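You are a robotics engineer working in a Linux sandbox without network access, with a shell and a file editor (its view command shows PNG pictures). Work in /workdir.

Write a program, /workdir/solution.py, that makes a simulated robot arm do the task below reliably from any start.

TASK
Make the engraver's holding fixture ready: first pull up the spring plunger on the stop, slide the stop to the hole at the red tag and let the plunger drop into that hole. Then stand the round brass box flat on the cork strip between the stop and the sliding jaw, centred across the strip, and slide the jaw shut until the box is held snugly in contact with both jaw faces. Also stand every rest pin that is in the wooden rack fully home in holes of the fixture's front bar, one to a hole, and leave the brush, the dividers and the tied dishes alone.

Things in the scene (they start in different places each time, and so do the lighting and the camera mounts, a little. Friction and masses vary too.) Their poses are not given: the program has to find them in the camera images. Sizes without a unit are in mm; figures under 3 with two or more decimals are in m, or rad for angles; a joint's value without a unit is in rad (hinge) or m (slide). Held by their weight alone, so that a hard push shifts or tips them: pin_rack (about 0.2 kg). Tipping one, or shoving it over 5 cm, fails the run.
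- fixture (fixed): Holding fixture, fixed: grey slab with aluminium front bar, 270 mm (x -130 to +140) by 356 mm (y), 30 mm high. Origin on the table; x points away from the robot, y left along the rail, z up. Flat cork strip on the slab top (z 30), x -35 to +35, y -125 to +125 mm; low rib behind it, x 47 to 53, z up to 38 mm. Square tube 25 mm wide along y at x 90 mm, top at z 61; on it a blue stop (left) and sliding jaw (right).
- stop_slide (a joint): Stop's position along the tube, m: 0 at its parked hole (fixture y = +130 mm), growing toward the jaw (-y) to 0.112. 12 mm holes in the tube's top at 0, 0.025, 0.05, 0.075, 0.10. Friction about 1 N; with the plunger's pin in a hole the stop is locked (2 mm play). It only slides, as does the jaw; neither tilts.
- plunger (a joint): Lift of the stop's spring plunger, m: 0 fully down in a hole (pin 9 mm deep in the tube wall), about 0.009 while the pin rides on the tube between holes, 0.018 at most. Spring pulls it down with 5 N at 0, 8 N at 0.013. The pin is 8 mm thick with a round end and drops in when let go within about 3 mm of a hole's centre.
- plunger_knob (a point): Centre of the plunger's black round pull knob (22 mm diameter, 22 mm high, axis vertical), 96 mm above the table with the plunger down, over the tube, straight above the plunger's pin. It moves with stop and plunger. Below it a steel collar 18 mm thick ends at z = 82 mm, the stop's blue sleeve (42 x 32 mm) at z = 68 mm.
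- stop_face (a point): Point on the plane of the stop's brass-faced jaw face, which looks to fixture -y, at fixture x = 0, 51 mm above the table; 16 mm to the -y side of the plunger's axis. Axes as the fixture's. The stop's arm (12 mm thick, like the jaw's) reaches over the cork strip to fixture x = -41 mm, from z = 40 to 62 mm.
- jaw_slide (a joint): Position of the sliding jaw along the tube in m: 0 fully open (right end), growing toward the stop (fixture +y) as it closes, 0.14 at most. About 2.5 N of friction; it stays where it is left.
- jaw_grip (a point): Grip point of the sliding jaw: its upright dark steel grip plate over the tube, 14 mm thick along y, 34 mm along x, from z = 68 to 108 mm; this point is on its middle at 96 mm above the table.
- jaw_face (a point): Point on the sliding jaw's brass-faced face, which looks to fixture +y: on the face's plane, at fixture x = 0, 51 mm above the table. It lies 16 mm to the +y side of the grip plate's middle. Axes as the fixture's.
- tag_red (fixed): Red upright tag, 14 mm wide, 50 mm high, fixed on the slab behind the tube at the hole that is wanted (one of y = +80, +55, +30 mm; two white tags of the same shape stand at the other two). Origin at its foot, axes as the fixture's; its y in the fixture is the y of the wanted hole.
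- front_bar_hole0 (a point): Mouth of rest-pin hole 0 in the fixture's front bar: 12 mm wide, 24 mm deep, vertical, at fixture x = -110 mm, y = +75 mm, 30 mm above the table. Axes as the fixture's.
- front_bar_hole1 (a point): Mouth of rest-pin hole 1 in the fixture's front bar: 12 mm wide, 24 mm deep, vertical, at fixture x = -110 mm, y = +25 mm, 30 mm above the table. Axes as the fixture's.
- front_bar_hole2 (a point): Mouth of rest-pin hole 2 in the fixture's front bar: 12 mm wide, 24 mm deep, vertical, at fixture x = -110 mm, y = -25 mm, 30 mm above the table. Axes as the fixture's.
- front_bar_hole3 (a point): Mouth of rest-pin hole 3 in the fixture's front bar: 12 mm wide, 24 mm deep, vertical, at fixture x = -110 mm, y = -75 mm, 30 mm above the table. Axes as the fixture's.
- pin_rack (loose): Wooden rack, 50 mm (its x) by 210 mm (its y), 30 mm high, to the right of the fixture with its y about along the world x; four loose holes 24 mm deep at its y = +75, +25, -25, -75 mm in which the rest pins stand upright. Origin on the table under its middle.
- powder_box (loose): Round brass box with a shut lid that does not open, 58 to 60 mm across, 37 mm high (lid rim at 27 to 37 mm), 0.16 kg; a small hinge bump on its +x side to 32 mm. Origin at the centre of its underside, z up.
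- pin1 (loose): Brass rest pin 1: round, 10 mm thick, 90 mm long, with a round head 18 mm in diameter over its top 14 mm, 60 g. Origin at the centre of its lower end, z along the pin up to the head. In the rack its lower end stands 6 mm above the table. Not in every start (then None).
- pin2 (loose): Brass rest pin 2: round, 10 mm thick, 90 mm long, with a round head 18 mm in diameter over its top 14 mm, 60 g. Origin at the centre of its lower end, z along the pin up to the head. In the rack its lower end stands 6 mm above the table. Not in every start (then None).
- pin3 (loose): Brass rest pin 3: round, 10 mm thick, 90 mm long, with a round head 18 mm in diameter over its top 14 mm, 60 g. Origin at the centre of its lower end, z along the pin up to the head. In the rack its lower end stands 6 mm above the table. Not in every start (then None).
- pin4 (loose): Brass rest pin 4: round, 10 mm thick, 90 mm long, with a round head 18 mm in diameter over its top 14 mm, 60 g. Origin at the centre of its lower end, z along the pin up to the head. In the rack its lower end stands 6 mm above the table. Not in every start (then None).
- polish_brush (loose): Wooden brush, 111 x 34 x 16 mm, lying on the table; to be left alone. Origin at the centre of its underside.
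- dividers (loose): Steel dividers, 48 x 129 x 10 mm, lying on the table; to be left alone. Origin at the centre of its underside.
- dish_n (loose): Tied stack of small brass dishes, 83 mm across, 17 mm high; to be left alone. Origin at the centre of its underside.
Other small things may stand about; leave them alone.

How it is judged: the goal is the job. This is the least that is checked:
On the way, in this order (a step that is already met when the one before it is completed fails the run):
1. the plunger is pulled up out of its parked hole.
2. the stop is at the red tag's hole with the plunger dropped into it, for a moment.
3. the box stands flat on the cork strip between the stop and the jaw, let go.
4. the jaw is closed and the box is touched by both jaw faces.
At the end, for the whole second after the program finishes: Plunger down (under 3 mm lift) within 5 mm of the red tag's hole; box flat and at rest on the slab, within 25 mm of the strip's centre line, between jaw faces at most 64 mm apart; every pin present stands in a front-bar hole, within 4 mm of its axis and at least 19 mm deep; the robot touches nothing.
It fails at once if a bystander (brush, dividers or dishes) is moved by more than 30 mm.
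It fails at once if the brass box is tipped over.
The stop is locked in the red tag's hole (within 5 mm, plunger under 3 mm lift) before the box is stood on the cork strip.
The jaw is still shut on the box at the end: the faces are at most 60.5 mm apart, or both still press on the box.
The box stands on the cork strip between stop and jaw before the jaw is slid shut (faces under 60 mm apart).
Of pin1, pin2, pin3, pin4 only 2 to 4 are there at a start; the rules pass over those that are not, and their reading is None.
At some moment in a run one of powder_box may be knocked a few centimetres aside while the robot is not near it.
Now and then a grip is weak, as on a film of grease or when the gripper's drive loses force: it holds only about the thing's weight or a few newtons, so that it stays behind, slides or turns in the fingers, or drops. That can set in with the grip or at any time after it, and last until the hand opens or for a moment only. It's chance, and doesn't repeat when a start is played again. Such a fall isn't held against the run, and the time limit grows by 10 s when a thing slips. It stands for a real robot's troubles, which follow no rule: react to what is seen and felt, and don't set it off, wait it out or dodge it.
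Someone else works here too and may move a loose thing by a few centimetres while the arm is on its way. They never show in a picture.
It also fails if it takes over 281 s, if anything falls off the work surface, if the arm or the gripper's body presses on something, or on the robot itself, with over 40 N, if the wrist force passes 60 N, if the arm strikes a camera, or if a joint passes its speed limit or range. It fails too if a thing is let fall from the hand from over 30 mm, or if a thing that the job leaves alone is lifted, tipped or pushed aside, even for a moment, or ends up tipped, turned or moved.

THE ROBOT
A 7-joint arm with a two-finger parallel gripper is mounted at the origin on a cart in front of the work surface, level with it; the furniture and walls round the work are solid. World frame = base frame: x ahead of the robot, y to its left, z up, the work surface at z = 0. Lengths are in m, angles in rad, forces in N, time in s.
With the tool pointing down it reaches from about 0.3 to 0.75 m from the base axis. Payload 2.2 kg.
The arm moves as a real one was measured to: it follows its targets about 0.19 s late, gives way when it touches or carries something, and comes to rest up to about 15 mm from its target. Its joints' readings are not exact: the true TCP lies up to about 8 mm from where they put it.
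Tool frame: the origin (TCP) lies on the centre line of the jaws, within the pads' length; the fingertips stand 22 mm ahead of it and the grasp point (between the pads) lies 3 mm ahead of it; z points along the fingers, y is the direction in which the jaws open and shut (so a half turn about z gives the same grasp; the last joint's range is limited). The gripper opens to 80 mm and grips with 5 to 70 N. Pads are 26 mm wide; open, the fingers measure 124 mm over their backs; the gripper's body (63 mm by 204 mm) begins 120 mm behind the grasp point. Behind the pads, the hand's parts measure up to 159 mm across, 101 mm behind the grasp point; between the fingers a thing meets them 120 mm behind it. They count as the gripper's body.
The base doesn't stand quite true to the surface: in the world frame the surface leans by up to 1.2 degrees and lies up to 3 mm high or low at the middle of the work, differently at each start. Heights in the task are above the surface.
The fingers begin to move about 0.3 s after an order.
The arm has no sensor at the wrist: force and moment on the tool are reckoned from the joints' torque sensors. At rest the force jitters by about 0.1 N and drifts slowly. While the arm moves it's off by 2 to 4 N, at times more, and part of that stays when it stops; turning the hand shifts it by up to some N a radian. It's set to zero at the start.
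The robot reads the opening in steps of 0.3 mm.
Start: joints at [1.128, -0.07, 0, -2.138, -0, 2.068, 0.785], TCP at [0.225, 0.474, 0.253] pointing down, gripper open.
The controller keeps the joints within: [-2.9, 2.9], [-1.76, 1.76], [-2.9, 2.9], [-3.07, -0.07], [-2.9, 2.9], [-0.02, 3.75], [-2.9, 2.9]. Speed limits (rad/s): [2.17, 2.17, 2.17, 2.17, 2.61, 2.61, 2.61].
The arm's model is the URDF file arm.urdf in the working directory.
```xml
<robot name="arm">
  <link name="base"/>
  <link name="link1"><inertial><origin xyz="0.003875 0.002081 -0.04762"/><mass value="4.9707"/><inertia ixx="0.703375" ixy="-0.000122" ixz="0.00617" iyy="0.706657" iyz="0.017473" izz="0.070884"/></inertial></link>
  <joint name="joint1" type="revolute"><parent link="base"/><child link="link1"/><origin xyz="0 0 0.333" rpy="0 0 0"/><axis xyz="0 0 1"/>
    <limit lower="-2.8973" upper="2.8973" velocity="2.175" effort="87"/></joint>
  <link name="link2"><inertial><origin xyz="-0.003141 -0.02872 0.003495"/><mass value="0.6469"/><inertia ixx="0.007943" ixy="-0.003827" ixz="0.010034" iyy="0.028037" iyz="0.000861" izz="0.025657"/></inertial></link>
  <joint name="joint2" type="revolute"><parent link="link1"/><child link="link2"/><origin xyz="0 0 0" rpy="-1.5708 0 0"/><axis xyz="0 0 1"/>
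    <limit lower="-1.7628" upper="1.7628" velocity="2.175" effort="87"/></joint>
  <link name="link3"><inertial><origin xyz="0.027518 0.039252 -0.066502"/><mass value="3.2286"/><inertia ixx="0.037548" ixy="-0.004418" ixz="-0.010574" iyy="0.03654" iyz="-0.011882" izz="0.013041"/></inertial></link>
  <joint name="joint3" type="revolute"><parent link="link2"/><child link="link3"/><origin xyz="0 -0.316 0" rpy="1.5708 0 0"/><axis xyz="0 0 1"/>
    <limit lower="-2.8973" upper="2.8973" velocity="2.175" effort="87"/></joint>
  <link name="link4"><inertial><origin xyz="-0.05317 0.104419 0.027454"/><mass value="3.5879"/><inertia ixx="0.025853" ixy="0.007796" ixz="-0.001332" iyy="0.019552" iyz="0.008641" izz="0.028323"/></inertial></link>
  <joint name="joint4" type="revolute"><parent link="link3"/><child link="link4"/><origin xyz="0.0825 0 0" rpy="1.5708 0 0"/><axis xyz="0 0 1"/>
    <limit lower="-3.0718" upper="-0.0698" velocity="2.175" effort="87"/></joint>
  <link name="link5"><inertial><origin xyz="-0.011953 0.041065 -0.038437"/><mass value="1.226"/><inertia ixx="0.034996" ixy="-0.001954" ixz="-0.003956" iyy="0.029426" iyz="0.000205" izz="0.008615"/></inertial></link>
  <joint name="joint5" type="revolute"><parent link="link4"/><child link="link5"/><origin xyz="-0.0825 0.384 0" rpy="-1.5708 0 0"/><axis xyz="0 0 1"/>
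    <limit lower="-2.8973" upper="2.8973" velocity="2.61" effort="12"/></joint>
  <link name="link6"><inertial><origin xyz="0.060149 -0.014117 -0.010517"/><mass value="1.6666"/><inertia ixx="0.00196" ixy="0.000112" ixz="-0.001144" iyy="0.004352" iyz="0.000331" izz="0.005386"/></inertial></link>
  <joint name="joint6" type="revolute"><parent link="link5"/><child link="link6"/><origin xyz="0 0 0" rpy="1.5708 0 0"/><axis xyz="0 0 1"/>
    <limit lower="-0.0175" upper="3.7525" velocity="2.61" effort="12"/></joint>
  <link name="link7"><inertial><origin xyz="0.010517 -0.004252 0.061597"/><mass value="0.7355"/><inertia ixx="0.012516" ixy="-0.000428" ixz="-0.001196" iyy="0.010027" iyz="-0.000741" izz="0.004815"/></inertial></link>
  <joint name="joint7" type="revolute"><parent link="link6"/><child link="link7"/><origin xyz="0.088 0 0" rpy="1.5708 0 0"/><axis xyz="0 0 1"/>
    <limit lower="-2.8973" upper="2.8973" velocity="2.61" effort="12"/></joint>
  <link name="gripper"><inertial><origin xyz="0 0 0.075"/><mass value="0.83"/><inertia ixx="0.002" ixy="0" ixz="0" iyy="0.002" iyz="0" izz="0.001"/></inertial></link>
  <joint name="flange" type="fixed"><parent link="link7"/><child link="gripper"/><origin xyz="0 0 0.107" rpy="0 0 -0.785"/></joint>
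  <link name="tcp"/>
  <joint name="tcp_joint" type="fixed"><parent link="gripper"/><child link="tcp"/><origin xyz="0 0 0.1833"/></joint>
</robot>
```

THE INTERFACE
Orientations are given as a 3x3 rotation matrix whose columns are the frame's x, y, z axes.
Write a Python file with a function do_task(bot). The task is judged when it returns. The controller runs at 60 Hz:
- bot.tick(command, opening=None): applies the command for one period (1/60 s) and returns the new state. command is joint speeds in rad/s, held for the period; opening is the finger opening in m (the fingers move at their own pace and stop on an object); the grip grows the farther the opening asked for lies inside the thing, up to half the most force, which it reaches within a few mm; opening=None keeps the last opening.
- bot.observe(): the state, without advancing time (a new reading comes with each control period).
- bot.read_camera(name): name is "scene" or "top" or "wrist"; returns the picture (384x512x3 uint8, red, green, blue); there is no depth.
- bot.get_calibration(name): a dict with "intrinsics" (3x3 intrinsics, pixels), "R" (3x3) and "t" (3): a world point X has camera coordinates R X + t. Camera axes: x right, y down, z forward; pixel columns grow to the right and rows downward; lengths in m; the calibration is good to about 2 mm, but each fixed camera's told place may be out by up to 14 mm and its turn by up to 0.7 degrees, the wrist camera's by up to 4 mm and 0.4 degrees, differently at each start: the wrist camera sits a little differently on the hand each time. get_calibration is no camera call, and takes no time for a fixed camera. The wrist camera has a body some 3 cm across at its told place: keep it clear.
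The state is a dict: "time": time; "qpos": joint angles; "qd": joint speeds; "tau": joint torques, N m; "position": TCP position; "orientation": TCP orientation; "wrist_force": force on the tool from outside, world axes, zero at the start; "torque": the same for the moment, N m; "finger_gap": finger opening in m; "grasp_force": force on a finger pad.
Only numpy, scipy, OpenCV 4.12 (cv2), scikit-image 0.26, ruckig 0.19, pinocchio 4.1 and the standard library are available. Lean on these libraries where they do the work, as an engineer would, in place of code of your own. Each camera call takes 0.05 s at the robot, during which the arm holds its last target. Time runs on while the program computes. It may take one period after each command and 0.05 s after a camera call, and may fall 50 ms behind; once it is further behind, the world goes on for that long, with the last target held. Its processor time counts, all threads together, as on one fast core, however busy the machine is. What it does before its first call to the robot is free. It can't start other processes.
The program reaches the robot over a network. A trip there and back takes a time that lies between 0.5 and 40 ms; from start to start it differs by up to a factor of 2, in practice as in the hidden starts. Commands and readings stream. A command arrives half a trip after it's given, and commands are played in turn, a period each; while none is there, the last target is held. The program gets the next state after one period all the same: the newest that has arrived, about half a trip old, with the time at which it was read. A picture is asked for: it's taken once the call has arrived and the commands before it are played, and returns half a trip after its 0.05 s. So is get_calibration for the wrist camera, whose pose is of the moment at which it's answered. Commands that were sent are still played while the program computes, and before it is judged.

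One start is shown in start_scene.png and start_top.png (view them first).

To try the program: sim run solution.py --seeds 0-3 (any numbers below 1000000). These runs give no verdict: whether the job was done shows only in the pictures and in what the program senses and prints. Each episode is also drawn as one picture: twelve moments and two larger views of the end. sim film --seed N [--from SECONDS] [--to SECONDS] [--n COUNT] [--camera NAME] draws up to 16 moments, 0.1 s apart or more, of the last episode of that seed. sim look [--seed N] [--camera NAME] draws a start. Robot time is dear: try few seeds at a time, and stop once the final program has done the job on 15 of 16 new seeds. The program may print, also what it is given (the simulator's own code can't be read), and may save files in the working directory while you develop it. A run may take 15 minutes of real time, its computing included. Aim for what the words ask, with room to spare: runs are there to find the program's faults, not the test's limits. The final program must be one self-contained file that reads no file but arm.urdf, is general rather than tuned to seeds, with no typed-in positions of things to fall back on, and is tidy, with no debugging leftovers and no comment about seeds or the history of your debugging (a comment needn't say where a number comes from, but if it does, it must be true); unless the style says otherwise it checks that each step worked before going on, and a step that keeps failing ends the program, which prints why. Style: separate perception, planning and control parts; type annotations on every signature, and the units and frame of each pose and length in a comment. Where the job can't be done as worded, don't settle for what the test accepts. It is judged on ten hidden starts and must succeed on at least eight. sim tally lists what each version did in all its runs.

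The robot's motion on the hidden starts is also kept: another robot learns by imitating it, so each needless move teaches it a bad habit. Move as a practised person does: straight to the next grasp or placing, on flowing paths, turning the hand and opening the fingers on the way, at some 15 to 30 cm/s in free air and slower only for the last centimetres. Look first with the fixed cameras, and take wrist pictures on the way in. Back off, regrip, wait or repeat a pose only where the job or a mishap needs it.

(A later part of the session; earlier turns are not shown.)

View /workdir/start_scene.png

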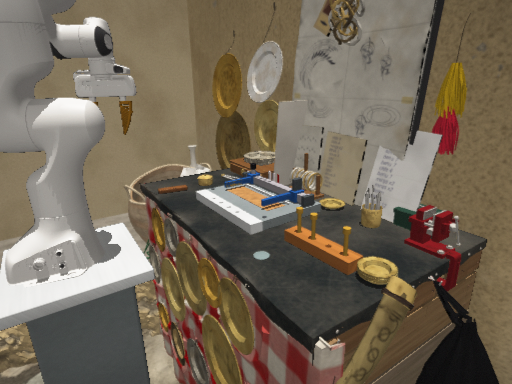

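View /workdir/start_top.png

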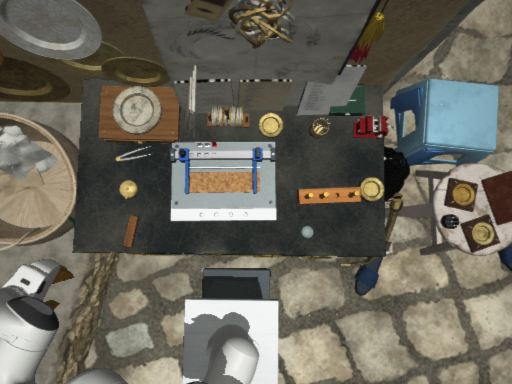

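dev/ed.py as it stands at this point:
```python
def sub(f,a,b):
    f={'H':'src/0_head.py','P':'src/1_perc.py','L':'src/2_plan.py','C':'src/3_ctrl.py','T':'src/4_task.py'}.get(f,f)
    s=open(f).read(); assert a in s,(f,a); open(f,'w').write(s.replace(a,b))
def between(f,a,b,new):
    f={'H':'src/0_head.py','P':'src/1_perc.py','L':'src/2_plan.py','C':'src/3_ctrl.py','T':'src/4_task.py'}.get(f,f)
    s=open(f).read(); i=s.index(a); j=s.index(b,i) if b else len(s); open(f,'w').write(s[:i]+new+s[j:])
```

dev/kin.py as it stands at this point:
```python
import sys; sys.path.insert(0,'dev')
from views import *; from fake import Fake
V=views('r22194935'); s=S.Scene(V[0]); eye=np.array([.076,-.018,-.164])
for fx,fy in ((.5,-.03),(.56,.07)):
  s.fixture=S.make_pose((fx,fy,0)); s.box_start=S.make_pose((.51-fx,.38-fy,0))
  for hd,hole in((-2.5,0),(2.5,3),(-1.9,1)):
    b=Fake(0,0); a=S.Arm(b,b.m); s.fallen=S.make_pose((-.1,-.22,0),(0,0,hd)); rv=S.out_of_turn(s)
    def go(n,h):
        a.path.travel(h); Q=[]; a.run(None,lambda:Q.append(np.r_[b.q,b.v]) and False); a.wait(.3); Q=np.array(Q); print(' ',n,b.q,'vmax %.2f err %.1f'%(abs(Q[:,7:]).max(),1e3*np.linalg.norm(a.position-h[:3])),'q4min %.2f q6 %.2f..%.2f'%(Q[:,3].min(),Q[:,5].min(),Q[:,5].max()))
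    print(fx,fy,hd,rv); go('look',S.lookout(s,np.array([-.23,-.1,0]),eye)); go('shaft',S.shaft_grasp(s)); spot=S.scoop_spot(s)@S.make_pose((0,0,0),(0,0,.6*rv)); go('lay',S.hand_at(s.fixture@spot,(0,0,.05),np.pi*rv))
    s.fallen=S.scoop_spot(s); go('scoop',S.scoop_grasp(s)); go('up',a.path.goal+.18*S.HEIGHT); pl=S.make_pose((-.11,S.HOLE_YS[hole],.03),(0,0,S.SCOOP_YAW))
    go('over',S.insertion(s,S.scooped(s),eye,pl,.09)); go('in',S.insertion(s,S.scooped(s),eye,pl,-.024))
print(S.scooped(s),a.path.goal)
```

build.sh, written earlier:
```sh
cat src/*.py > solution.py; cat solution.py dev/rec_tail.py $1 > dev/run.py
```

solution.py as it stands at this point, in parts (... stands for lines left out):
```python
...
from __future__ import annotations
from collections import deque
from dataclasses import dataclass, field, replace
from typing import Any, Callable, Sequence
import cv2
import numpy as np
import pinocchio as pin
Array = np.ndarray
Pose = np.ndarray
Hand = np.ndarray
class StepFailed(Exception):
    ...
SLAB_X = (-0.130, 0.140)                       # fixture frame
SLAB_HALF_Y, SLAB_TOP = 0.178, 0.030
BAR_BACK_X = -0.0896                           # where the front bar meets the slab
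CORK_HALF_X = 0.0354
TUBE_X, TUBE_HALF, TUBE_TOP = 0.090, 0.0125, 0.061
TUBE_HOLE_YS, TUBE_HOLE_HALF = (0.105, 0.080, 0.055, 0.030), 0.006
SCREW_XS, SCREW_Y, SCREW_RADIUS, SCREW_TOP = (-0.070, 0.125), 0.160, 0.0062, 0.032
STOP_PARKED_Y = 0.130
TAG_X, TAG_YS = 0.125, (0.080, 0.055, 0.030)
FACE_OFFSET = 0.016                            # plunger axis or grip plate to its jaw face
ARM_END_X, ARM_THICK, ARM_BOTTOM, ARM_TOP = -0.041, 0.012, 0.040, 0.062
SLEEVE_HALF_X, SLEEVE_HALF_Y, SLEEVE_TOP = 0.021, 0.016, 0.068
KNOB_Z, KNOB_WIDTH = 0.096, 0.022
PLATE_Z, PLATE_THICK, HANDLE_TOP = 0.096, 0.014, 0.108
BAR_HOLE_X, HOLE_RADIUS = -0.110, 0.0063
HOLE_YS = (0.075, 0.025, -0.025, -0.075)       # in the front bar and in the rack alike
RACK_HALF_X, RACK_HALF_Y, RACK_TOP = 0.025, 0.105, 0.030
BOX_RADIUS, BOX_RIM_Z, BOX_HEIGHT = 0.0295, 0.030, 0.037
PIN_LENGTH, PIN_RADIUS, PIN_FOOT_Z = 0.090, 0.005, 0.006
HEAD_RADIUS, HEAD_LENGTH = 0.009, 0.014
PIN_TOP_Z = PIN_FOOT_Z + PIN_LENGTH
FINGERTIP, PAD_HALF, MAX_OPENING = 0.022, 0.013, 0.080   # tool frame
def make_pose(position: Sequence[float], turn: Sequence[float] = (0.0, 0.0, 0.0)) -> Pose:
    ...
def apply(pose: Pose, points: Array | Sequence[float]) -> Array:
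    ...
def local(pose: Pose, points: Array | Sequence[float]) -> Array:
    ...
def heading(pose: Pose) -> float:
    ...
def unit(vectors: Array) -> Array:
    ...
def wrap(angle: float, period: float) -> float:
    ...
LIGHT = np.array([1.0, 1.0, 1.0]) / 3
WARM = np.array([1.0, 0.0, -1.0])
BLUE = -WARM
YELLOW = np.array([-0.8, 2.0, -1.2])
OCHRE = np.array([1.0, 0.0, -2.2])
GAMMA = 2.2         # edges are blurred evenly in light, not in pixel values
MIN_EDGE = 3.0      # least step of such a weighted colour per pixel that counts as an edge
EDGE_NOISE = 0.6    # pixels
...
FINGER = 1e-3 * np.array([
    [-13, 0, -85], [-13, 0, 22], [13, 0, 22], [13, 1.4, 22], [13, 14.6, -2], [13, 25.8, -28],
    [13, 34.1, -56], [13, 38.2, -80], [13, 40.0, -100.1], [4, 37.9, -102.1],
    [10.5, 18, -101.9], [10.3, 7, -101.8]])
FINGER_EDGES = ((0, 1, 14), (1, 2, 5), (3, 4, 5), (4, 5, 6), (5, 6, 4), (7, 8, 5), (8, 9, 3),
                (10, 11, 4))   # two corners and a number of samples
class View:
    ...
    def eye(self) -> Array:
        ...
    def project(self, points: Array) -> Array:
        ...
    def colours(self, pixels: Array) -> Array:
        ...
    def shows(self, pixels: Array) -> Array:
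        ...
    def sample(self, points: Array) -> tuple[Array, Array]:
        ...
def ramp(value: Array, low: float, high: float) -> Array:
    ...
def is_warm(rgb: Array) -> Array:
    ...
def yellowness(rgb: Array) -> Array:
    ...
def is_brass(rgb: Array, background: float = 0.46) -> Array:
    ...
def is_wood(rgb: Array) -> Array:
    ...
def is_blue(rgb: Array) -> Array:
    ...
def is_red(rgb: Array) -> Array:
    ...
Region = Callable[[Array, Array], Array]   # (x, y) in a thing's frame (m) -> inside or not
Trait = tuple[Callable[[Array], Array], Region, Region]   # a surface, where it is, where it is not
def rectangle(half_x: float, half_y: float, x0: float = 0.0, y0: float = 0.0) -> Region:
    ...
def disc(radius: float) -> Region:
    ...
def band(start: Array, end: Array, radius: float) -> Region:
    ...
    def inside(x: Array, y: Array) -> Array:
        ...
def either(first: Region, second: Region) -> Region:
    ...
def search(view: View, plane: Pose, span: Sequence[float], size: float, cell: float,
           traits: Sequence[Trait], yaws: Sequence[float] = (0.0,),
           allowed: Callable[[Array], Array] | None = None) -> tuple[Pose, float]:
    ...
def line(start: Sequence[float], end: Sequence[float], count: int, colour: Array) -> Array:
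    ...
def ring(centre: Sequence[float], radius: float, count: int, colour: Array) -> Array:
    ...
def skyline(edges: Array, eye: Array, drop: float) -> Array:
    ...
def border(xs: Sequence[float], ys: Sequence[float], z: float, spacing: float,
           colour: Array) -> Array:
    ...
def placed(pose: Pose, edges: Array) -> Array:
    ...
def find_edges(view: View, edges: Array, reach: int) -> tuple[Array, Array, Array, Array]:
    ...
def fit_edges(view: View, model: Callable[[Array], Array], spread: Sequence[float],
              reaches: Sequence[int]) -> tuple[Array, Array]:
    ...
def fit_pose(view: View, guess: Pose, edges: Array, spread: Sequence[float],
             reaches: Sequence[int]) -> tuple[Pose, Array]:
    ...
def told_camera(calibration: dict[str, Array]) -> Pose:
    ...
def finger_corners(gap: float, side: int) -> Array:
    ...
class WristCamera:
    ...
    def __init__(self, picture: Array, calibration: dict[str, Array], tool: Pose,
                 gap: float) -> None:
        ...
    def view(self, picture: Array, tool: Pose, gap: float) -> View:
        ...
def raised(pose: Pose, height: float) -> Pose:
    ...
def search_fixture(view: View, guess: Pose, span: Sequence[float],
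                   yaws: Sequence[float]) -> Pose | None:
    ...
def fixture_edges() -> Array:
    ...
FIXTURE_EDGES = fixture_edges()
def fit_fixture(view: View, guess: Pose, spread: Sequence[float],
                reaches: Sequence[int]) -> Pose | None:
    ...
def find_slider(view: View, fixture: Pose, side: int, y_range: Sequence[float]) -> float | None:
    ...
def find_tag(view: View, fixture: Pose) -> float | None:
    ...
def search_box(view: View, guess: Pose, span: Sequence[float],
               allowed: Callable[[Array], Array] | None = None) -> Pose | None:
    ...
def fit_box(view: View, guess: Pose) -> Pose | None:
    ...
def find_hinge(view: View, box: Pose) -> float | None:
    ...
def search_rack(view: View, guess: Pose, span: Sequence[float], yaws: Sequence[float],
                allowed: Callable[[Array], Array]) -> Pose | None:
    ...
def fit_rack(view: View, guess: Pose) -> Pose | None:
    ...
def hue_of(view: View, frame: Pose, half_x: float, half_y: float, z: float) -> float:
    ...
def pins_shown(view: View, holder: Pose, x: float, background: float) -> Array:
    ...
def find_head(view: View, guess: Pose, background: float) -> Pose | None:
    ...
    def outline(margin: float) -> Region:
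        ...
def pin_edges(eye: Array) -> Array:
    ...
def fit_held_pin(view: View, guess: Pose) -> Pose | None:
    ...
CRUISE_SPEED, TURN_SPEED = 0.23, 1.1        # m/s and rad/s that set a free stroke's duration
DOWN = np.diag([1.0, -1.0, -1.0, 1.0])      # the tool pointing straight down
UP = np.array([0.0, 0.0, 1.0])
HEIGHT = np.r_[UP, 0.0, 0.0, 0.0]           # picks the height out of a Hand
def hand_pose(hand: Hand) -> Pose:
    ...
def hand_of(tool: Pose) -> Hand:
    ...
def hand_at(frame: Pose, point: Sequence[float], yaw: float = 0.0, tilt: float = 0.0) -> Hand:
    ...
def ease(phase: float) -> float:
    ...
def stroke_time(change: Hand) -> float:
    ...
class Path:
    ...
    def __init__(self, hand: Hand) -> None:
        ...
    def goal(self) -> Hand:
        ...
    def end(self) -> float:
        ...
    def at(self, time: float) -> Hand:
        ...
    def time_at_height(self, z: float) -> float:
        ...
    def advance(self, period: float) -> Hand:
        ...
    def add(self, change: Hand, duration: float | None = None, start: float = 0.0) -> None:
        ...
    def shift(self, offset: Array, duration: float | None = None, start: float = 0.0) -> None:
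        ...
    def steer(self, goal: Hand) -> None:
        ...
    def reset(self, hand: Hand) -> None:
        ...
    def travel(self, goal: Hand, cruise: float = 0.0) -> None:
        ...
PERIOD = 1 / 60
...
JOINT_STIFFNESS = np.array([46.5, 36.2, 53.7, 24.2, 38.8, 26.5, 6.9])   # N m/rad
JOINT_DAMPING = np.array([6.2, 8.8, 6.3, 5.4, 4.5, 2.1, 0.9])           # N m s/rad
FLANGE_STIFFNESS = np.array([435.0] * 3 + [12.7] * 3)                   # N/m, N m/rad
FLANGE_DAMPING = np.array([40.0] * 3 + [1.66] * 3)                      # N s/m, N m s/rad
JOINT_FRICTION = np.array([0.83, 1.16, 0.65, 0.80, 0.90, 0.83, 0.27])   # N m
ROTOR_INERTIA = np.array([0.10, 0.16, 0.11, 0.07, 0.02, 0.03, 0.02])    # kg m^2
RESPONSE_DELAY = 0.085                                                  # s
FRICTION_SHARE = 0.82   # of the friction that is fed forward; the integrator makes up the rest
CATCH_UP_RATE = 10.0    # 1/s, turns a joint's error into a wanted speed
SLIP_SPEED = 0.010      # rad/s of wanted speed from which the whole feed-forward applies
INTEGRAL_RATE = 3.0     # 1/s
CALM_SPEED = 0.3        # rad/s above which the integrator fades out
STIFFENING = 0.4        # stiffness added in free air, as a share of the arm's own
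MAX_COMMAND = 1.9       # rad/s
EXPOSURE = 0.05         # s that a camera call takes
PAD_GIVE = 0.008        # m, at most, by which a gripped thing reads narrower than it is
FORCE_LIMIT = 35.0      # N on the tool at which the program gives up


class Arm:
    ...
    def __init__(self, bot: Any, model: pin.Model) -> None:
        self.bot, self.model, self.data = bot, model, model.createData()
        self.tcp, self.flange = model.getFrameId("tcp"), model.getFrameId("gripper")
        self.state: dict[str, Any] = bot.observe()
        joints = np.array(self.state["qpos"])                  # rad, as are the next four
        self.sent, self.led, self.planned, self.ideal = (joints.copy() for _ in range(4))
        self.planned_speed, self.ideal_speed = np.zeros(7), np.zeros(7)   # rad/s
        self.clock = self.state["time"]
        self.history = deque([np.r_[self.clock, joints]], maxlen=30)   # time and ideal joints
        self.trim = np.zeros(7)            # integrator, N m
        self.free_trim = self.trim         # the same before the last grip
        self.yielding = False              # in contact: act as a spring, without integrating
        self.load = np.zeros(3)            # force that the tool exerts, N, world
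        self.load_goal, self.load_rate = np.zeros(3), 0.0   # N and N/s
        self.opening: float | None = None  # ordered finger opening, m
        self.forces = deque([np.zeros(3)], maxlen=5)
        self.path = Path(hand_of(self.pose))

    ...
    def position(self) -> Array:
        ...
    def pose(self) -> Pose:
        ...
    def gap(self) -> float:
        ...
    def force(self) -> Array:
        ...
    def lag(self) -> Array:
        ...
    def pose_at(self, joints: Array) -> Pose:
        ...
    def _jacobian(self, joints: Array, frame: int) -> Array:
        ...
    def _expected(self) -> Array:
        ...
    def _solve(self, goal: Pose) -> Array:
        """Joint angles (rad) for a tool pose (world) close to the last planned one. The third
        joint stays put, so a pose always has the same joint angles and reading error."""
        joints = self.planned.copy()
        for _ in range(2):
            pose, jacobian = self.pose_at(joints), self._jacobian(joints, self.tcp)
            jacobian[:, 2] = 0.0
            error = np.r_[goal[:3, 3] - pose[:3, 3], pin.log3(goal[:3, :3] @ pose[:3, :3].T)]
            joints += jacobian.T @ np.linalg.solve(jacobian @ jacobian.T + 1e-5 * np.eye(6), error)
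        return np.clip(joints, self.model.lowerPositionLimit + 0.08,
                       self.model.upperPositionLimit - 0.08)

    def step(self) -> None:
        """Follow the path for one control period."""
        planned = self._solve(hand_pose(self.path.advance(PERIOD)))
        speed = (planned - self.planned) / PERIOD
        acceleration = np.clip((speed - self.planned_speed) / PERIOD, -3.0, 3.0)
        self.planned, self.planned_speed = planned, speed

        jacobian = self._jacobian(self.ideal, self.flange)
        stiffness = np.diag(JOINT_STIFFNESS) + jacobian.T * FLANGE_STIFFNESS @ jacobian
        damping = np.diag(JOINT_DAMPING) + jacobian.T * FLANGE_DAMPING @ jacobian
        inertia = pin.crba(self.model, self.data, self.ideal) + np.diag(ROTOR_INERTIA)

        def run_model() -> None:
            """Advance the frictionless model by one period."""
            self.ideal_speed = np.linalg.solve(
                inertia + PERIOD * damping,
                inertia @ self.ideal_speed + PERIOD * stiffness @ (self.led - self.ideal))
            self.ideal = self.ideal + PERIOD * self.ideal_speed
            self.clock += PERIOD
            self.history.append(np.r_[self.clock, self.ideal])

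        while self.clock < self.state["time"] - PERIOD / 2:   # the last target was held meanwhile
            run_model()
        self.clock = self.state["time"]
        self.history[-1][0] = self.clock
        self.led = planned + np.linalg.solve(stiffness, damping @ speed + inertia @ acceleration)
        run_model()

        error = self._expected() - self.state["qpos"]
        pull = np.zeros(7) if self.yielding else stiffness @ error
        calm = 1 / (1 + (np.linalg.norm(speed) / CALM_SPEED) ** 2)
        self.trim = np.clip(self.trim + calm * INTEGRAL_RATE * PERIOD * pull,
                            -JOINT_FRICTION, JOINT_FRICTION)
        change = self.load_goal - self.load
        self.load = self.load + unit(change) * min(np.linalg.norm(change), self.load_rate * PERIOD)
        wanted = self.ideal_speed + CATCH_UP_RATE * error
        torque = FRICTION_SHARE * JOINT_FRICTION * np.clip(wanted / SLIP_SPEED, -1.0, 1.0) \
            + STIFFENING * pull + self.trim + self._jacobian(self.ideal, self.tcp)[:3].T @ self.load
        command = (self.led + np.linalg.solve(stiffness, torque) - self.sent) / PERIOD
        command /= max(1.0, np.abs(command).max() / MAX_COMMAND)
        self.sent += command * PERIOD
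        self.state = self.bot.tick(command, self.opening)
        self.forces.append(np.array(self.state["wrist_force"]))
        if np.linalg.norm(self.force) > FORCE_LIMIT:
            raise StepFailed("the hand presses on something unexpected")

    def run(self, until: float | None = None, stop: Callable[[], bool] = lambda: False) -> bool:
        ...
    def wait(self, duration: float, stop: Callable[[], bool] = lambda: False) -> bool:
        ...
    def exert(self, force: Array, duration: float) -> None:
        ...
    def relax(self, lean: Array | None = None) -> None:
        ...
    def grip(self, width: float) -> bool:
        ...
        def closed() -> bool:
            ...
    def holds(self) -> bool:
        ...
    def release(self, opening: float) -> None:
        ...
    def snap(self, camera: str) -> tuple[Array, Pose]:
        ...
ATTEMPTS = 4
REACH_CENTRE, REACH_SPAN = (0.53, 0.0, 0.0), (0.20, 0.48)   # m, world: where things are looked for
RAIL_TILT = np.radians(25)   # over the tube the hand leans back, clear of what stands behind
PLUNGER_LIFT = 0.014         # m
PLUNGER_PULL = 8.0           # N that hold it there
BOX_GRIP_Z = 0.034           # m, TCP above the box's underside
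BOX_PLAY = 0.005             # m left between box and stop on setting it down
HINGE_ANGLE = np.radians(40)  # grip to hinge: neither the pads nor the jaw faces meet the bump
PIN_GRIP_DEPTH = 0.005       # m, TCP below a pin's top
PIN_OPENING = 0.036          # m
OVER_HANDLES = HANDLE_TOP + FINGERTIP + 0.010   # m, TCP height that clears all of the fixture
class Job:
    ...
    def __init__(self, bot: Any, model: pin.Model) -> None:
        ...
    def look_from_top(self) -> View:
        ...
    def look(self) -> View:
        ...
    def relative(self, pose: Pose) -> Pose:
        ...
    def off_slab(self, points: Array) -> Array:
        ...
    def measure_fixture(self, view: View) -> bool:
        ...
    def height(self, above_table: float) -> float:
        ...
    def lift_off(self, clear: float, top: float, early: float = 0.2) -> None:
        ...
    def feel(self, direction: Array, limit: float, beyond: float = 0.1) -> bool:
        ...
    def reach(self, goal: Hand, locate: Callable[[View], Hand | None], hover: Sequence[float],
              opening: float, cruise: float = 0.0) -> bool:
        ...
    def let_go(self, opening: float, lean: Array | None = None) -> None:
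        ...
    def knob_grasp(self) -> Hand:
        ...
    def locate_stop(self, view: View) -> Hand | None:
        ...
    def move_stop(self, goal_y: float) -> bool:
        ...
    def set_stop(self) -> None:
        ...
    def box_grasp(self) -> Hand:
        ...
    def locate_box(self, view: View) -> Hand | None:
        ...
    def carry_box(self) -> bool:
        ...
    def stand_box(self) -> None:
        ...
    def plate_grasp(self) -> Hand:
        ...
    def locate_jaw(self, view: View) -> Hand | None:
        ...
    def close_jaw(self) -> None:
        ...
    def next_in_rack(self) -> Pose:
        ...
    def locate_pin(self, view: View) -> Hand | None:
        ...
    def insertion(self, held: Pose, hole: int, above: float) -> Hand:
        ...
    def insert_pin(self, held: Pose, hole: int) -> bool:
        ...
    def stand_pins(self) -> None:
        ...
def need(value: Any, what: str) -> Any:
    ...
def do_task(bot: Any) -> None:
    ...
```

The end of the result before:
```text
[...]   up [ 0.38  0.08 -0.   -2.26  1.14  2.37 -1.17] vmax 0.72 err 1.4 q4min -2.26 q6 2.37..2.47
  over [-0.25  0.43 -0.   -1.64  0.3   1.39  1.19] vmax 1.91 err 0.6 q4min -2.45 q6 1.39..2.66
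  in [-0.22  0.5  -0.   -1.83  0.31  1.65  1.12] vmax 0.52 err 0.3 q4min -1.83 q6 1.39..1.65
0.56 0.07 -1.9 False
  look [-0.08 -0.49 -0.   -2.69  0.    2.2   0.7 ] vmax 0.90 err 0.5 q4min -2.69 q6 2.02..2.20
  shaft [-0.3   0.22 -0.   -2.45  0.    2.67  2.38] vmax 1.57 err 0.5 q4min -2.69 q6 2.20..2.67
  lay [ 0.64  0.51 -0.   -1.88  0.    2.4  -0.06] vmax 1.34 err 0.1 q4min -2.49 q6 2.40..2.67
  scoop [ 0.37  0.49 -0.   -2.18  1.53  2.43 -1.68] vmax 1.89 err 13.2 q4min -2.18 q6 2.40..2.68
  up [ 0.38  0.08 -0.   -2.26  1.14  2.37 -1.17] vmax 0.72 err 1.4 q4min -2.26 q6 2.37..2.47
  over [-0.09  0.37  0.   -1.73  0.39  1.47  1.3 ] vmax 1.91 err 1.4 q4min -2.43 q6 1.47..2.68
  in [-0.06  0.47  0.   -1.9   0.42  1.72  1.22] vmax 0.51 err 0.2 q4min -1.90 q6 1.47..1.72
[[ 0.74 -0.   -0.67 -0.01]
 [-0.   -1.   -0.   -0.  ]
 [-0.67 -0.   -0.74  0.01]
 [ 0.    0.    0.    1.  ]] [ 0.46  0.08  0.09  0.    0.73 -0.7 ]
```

```bash
cd /workdir; PYTHONPATH=dev:$PYTHONPATH python - <<'E'
from ed import *
sub('C',"self.path.advance(PERIOD)))\n        speed = (planned - self.planned) / PERIOD\n","self.path.advance(self.pace * PERIOD)))\n        speed = (planned - self.planned) / PERIOD\n        self.pace = min(1.0, self.pace * (MAX_PLANNED / max(np.abs(speed).max(), 1.0)) ** 0.2)\n")
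sub('C',"MAX_COMMAND = 1.9       # rad/s","MAX_PLANNED = 1.5       # rad/s of any joint, above which the path is played more slowly\nMAX_COMMAND = 1.9       # rad/s")
sub('C',"        self.clock = self.state[\"time\"]\n        self.history = deque","        self.pace = 1.0                    # path time per real time\n        self.clock = self.state[\"time\"]\n        self.history = deque")
sub('C',"        return np.clip(joints, self.model.lower","        if np.linalg.norm(error) > 0.02:\n            raise StepFailed(\"the hand cannot get to where it has to be\")\n        return np.clip(joints, self.model.lower")
E
cat > dev/hook_pin.py <<'E'
def _HOOK(r,o,st={}):
    s=getattr(r,'last',None)
    if s is None: return o
    if 't' not in st:
        st.setdefault('y',np.random.default_rng().uniform(-0.27,-0.1))
        if s['time']>19 and 0.0125<s['finger_gap']<0.016 and s['position'][2]>0.125 and s['position'][1]>st['y'] and s['position'][0]<0.53 and abs(s['qd'][0])>0.15:
            st['t']=s['time']; print('FORCED DROP',s['position'])
    if 't' in st and s['time']<st['t']+0.15: return 0.022
    return o
E
sed -i 's/if not self.slide_jaw/if not self.slide_jaw/' src/4_task.py; python dev/kin.py | sed -n 9,16p; sh dev/build.sh dev/hook_pin.py; sim run dev/run.py --seeds 2-3
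```

```text
seed 2: ran (62.91 s, 0.2 s of it while the program computed)
  peaks (forces smoothed over 0.04 s; joint_speed as a share of its limit): {'wrist_N': 10.77, 'joint_speed': 0.59}; upsets: ['powder_box was moved 19 mm at 8.2 s', 'powder_box knocked at 47.3 s']
  printed:
    LOG r22764506
    [21.6] the grip gave way on lifting
    [51.5] the last look shows something amiss
    [61.4] done: stop locked, box clamped, 4 pins in the front bar
seed 3: ran (62.58 s, 0.86 s of it while the program computed)
  peaks (forces smoothed over 0.04 s; joint_speed as a share of its limit): {'wrist_N': 12.55, 'joint_speed': 0.72}; upsets: ['powder_box was moved 25 mm at 1.5 s', 'powder_box knocked at 47.3 s']
  printed:
    LOG r22763095
    [22.4] FORCED DROP [ 0.4952 -0.2432  0.1413]
    [23.0] the thing has slipped out of the hand
    [40.1] the pin has not gone into its hole yet
    [41.8] the pin has not gone into its hole yet
    [43.5] the pin has not gone into its hole yet
    [61.0] done: stop locked, box clamped, 3 pins in the front bar
seed 2 drawn, picture: /workdir/pics/film_9_2.png
seed 3 drawn, picture: /workdir/pics/film_9_3.png
2 run
Traceback (most recent call last):
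  File "/workdir/dev/kin.py", line 11, in <module>
    s.fallen=S.scoop_spot(s); go('scoop',S.scoop_grasp(s)); go('up',a.path.goal+.18*S.HEIGHT); pl=S.make_pose((-.11,S.HOLE_YS[hole],.03),(0,0,S.SCOOP_YAW))
                              ~~^^^^^^^^^^^^^^^^^^^^^^^^^^
  File "/workdir/dev/kin.py", line 9, in go
    a.path.travel(h); Q=[]; a.run(None,lambda:Q.append(np.r_[b.q,b.v]) and False); a.wait(.3); Q=np.array(Q); print(' ',n,b.q,'vmax %.2f err %.1f'%(abs(Q[:,7:]).max(),1e3*np.linalg.norm(a.position-h[:3])),'q4min %.2f q6 %.2f..%.2f'%(Q[:,3].min(),Q[:,5].min(),Q[:,5].max()))
                            ~~~~~^^^^^^^^^^^^^^^^^^^^^^^^^^^^^^^^^^^^^^^^^^^^^^^^
  File "solution.py", line 1172, in run
    arm.exert(2.5 * along, 0.2)
        ^^^^^^^^^^^
  File "solution.py", line 1122, in step
    self.lift_off(BOX_GRIP_Z + 0.030, BOX_GRIP_Z + SLAB_TOP + hover, 0.1)
              ~~~^^^^^^^^^^^^^^^^^^^^^^^^^^^^^^^^^^^^^^^^^^^^^^^^^^^^^^^^
  File "solution.py", line 1116, in _solve
    lost = lambda: not arm.holds()
        ^^^^^^^^^^^^^^^^^^^^^^^^^^
S.StepFailed: the hand cannot get to where it has to be
```

View /workdir/pics/film_9_2.png

```bash
cd /workdir; wc -l solution.py; python dev/replay.py r22764506 44 70 | awk '/t=4[4-9]/{f=1} f' | grep -v -e hue_of -e _rack
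```

View /workdir/v0.png

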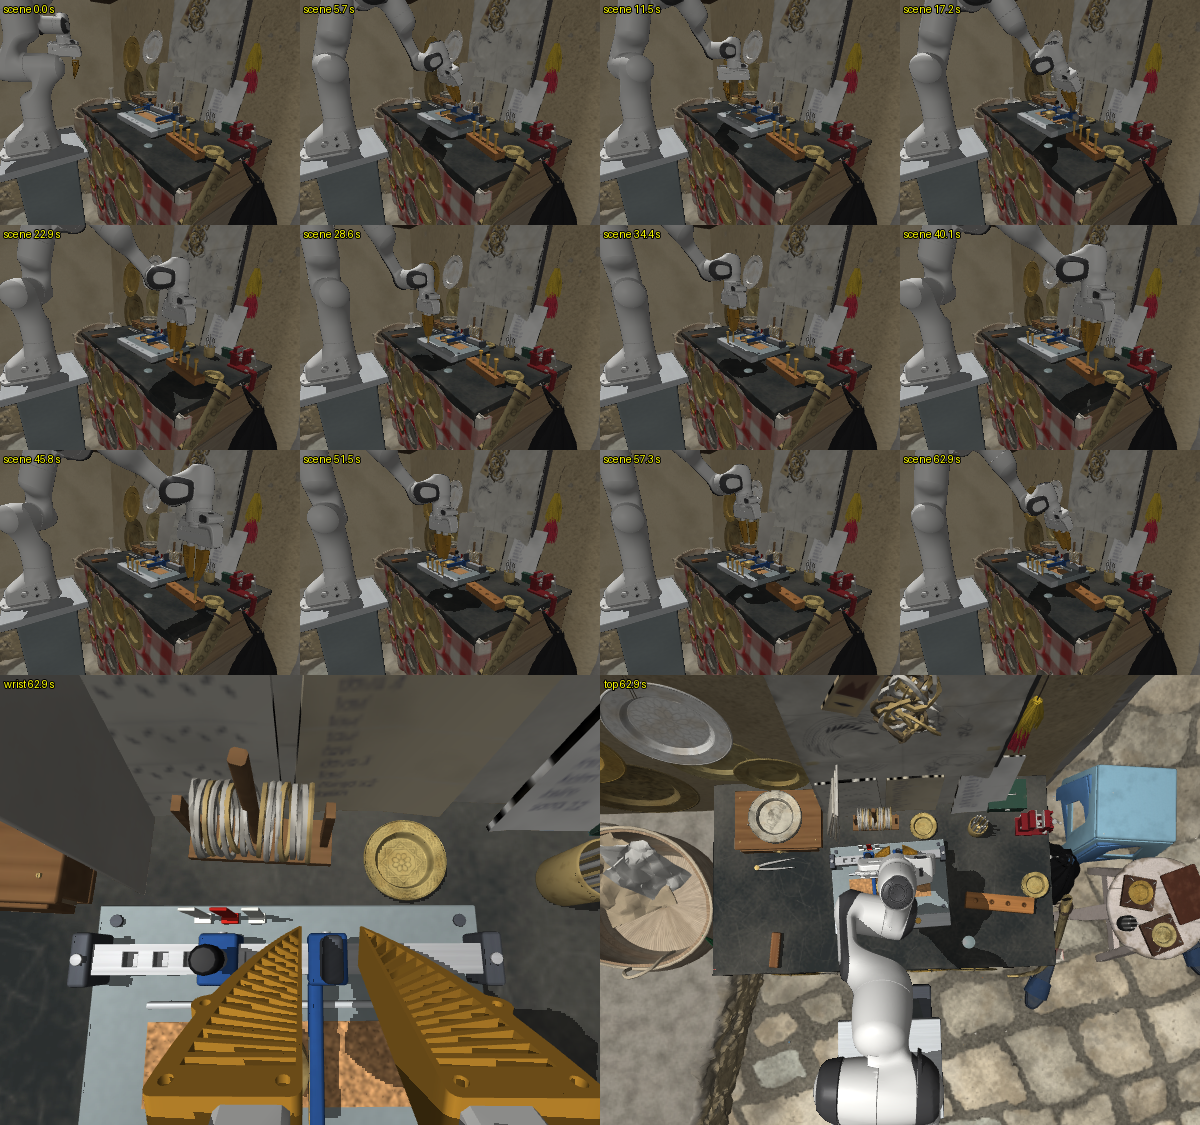

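```text
1686 solution.py
#24 t=45.27 speed 0.258
      fit_fixture [558.5, -24.9, -3.0, -0.42, -0.21, 3.16] 80/88 4ms
      pins_shown [0.1576 0.     0.     1.    ] 0ms
      find_head [495.2, -438.9, 95.1, -0.41, -0.25, -6.61] 6ms
#25 t=45.73 speed 0.118
      fit_fixture None 0ms
      pins_shown [0.3529 0.0342 0.     1.    ] 0ms
      find_head [494.2, -436.9, 94.0, -0.41, -0.25, -6.69] 6ms
#26 t=48.84 speed 0.134
      fit_fixture [561.8, -19.4, 0.2, -0.22, 0.07, 3.35] 148/186 5ms
      fit_held_pin [0.3, -0.3, -4.1, -179.35, -0.0, -1.82] 25/27 4ms
#27 t=49.30 speed 0.041
      fit_fixture [562.6, -19.6, 0.0, -0.22, 0.16, 3.32] 150/196 5ms
      fit_held_pin [0.2, -0.2, -4.0, -179.38, 0.0, -1.73] 24/27 4ms
#28 t=51.60 speed 0.001
      fit_fixture [562.6, -20.4, 0.6, -0.26, 0.34, 3.3] 164/205 6ms
      pins_shown [ 0. nan nan nan] 0ms
      find_head None 7ms
      fit_fixture [562.5, -20.4, 0.6, -0.27, 0.4, 3.3] 163/205 6ms
      pins_shown [1. 1. 1. 1.] 0ms
      fit_fixture [562.5, -20.4, 0.5, -0.27, 0.43, 3.3] 162/205 5ms
      find_slider -0.029313402707081493 27/51 4ms
      find_box ([565.3, -4.0, 30.4, -0.27, 0.43, 3.3], 0.84) 11ms
the last look shows something amiss
#29 t=52.30 speed 0.274
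      fit_fixture [565.5, -19.0, 1.4, -0.12, -0.19, 3.29] 183/271 6ms
      find_slider -0.03226982335868238 32/54 4ms
#30 t=52.75 speed 0.164
      fit_fixture [564.8, -18.3, 1.8, -0.28, -0.31, 3.3] 123/170 5ms
      find_slider -0.03274260148892286 25/27 4ms
#31 t=55.30 speed 0.067
      fit_fixture [562.3, -17.6, 3.0, -0.12, 0.1, 3.27] 79/127 5ms
      find_slider -0.0678911765267792 17/19 3ms
#32 t=56.68 speed 0.004
      fit_fixture [564.7, -22.4, 2.8, -0.27, -0.0, 3.13] 207/267 6ms
      find_box ([433.9, -19.5, 2.8, -0.27, -0.0, 3.13], 0.14) 11ms
      find_box ([565.7, -11.2, 32.7, -0.27, -0.0, 3.13], 0.9) 17ms
#33 t=57.36 speed 0.265
      fit_fixture [566.6, -22.7, 1.7, -0.2, -0.35, 3.11] 197/258 7ms
      find_slider -0.06635070495221432 24/24 3ms
      find_box ([567.2, -9.5, 31.6, -0.2, -0.35, 3.11], 0.88) 9ms
#34 t=57.81 speed 0.181
      fit_fixture [564.5, -20.4, 1.1, -0.28, -0.19, 3.25] 126/179 5ms
      find_slider -0.06629086364412264 27/27 3ms
      find_box ([612.6, -29.6, 31.3, -0.28, -0.19, 3.25], 0.12) 10ms
#35 t=60.83 speed 0.060
      fit_fixture [562.9, -16.6, 2.5, -0.37, -0.12, 3.26] 81/122 5ms
      find_slider -0.03417051647351595 19/19 3ms
#36 t=61.46 speed 0.003
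      fit_fixture [563.2, -18.2, 2.1, -0.4, -0.24, 3.29] 98/134 5ms
      fit_fixture [563.2, -18.2, 2.1, -0.41, -0.29, 3.29] 99/133 5ms
      pins_shown [nan nan nan nan] 0ms
      fit_fixture [563.2, -18.2, 2.1, -0.36, -0.29, 3.3] 98/133 5ms
      find_slider -0.032845839544950024 25/25 3ms
      find_box ([558.1, -9.3, 32.0, -0.36, -0.29, 3.3], 0.09) 9ms
done: stop locked, box clamped, 4 pins in the front bar
```

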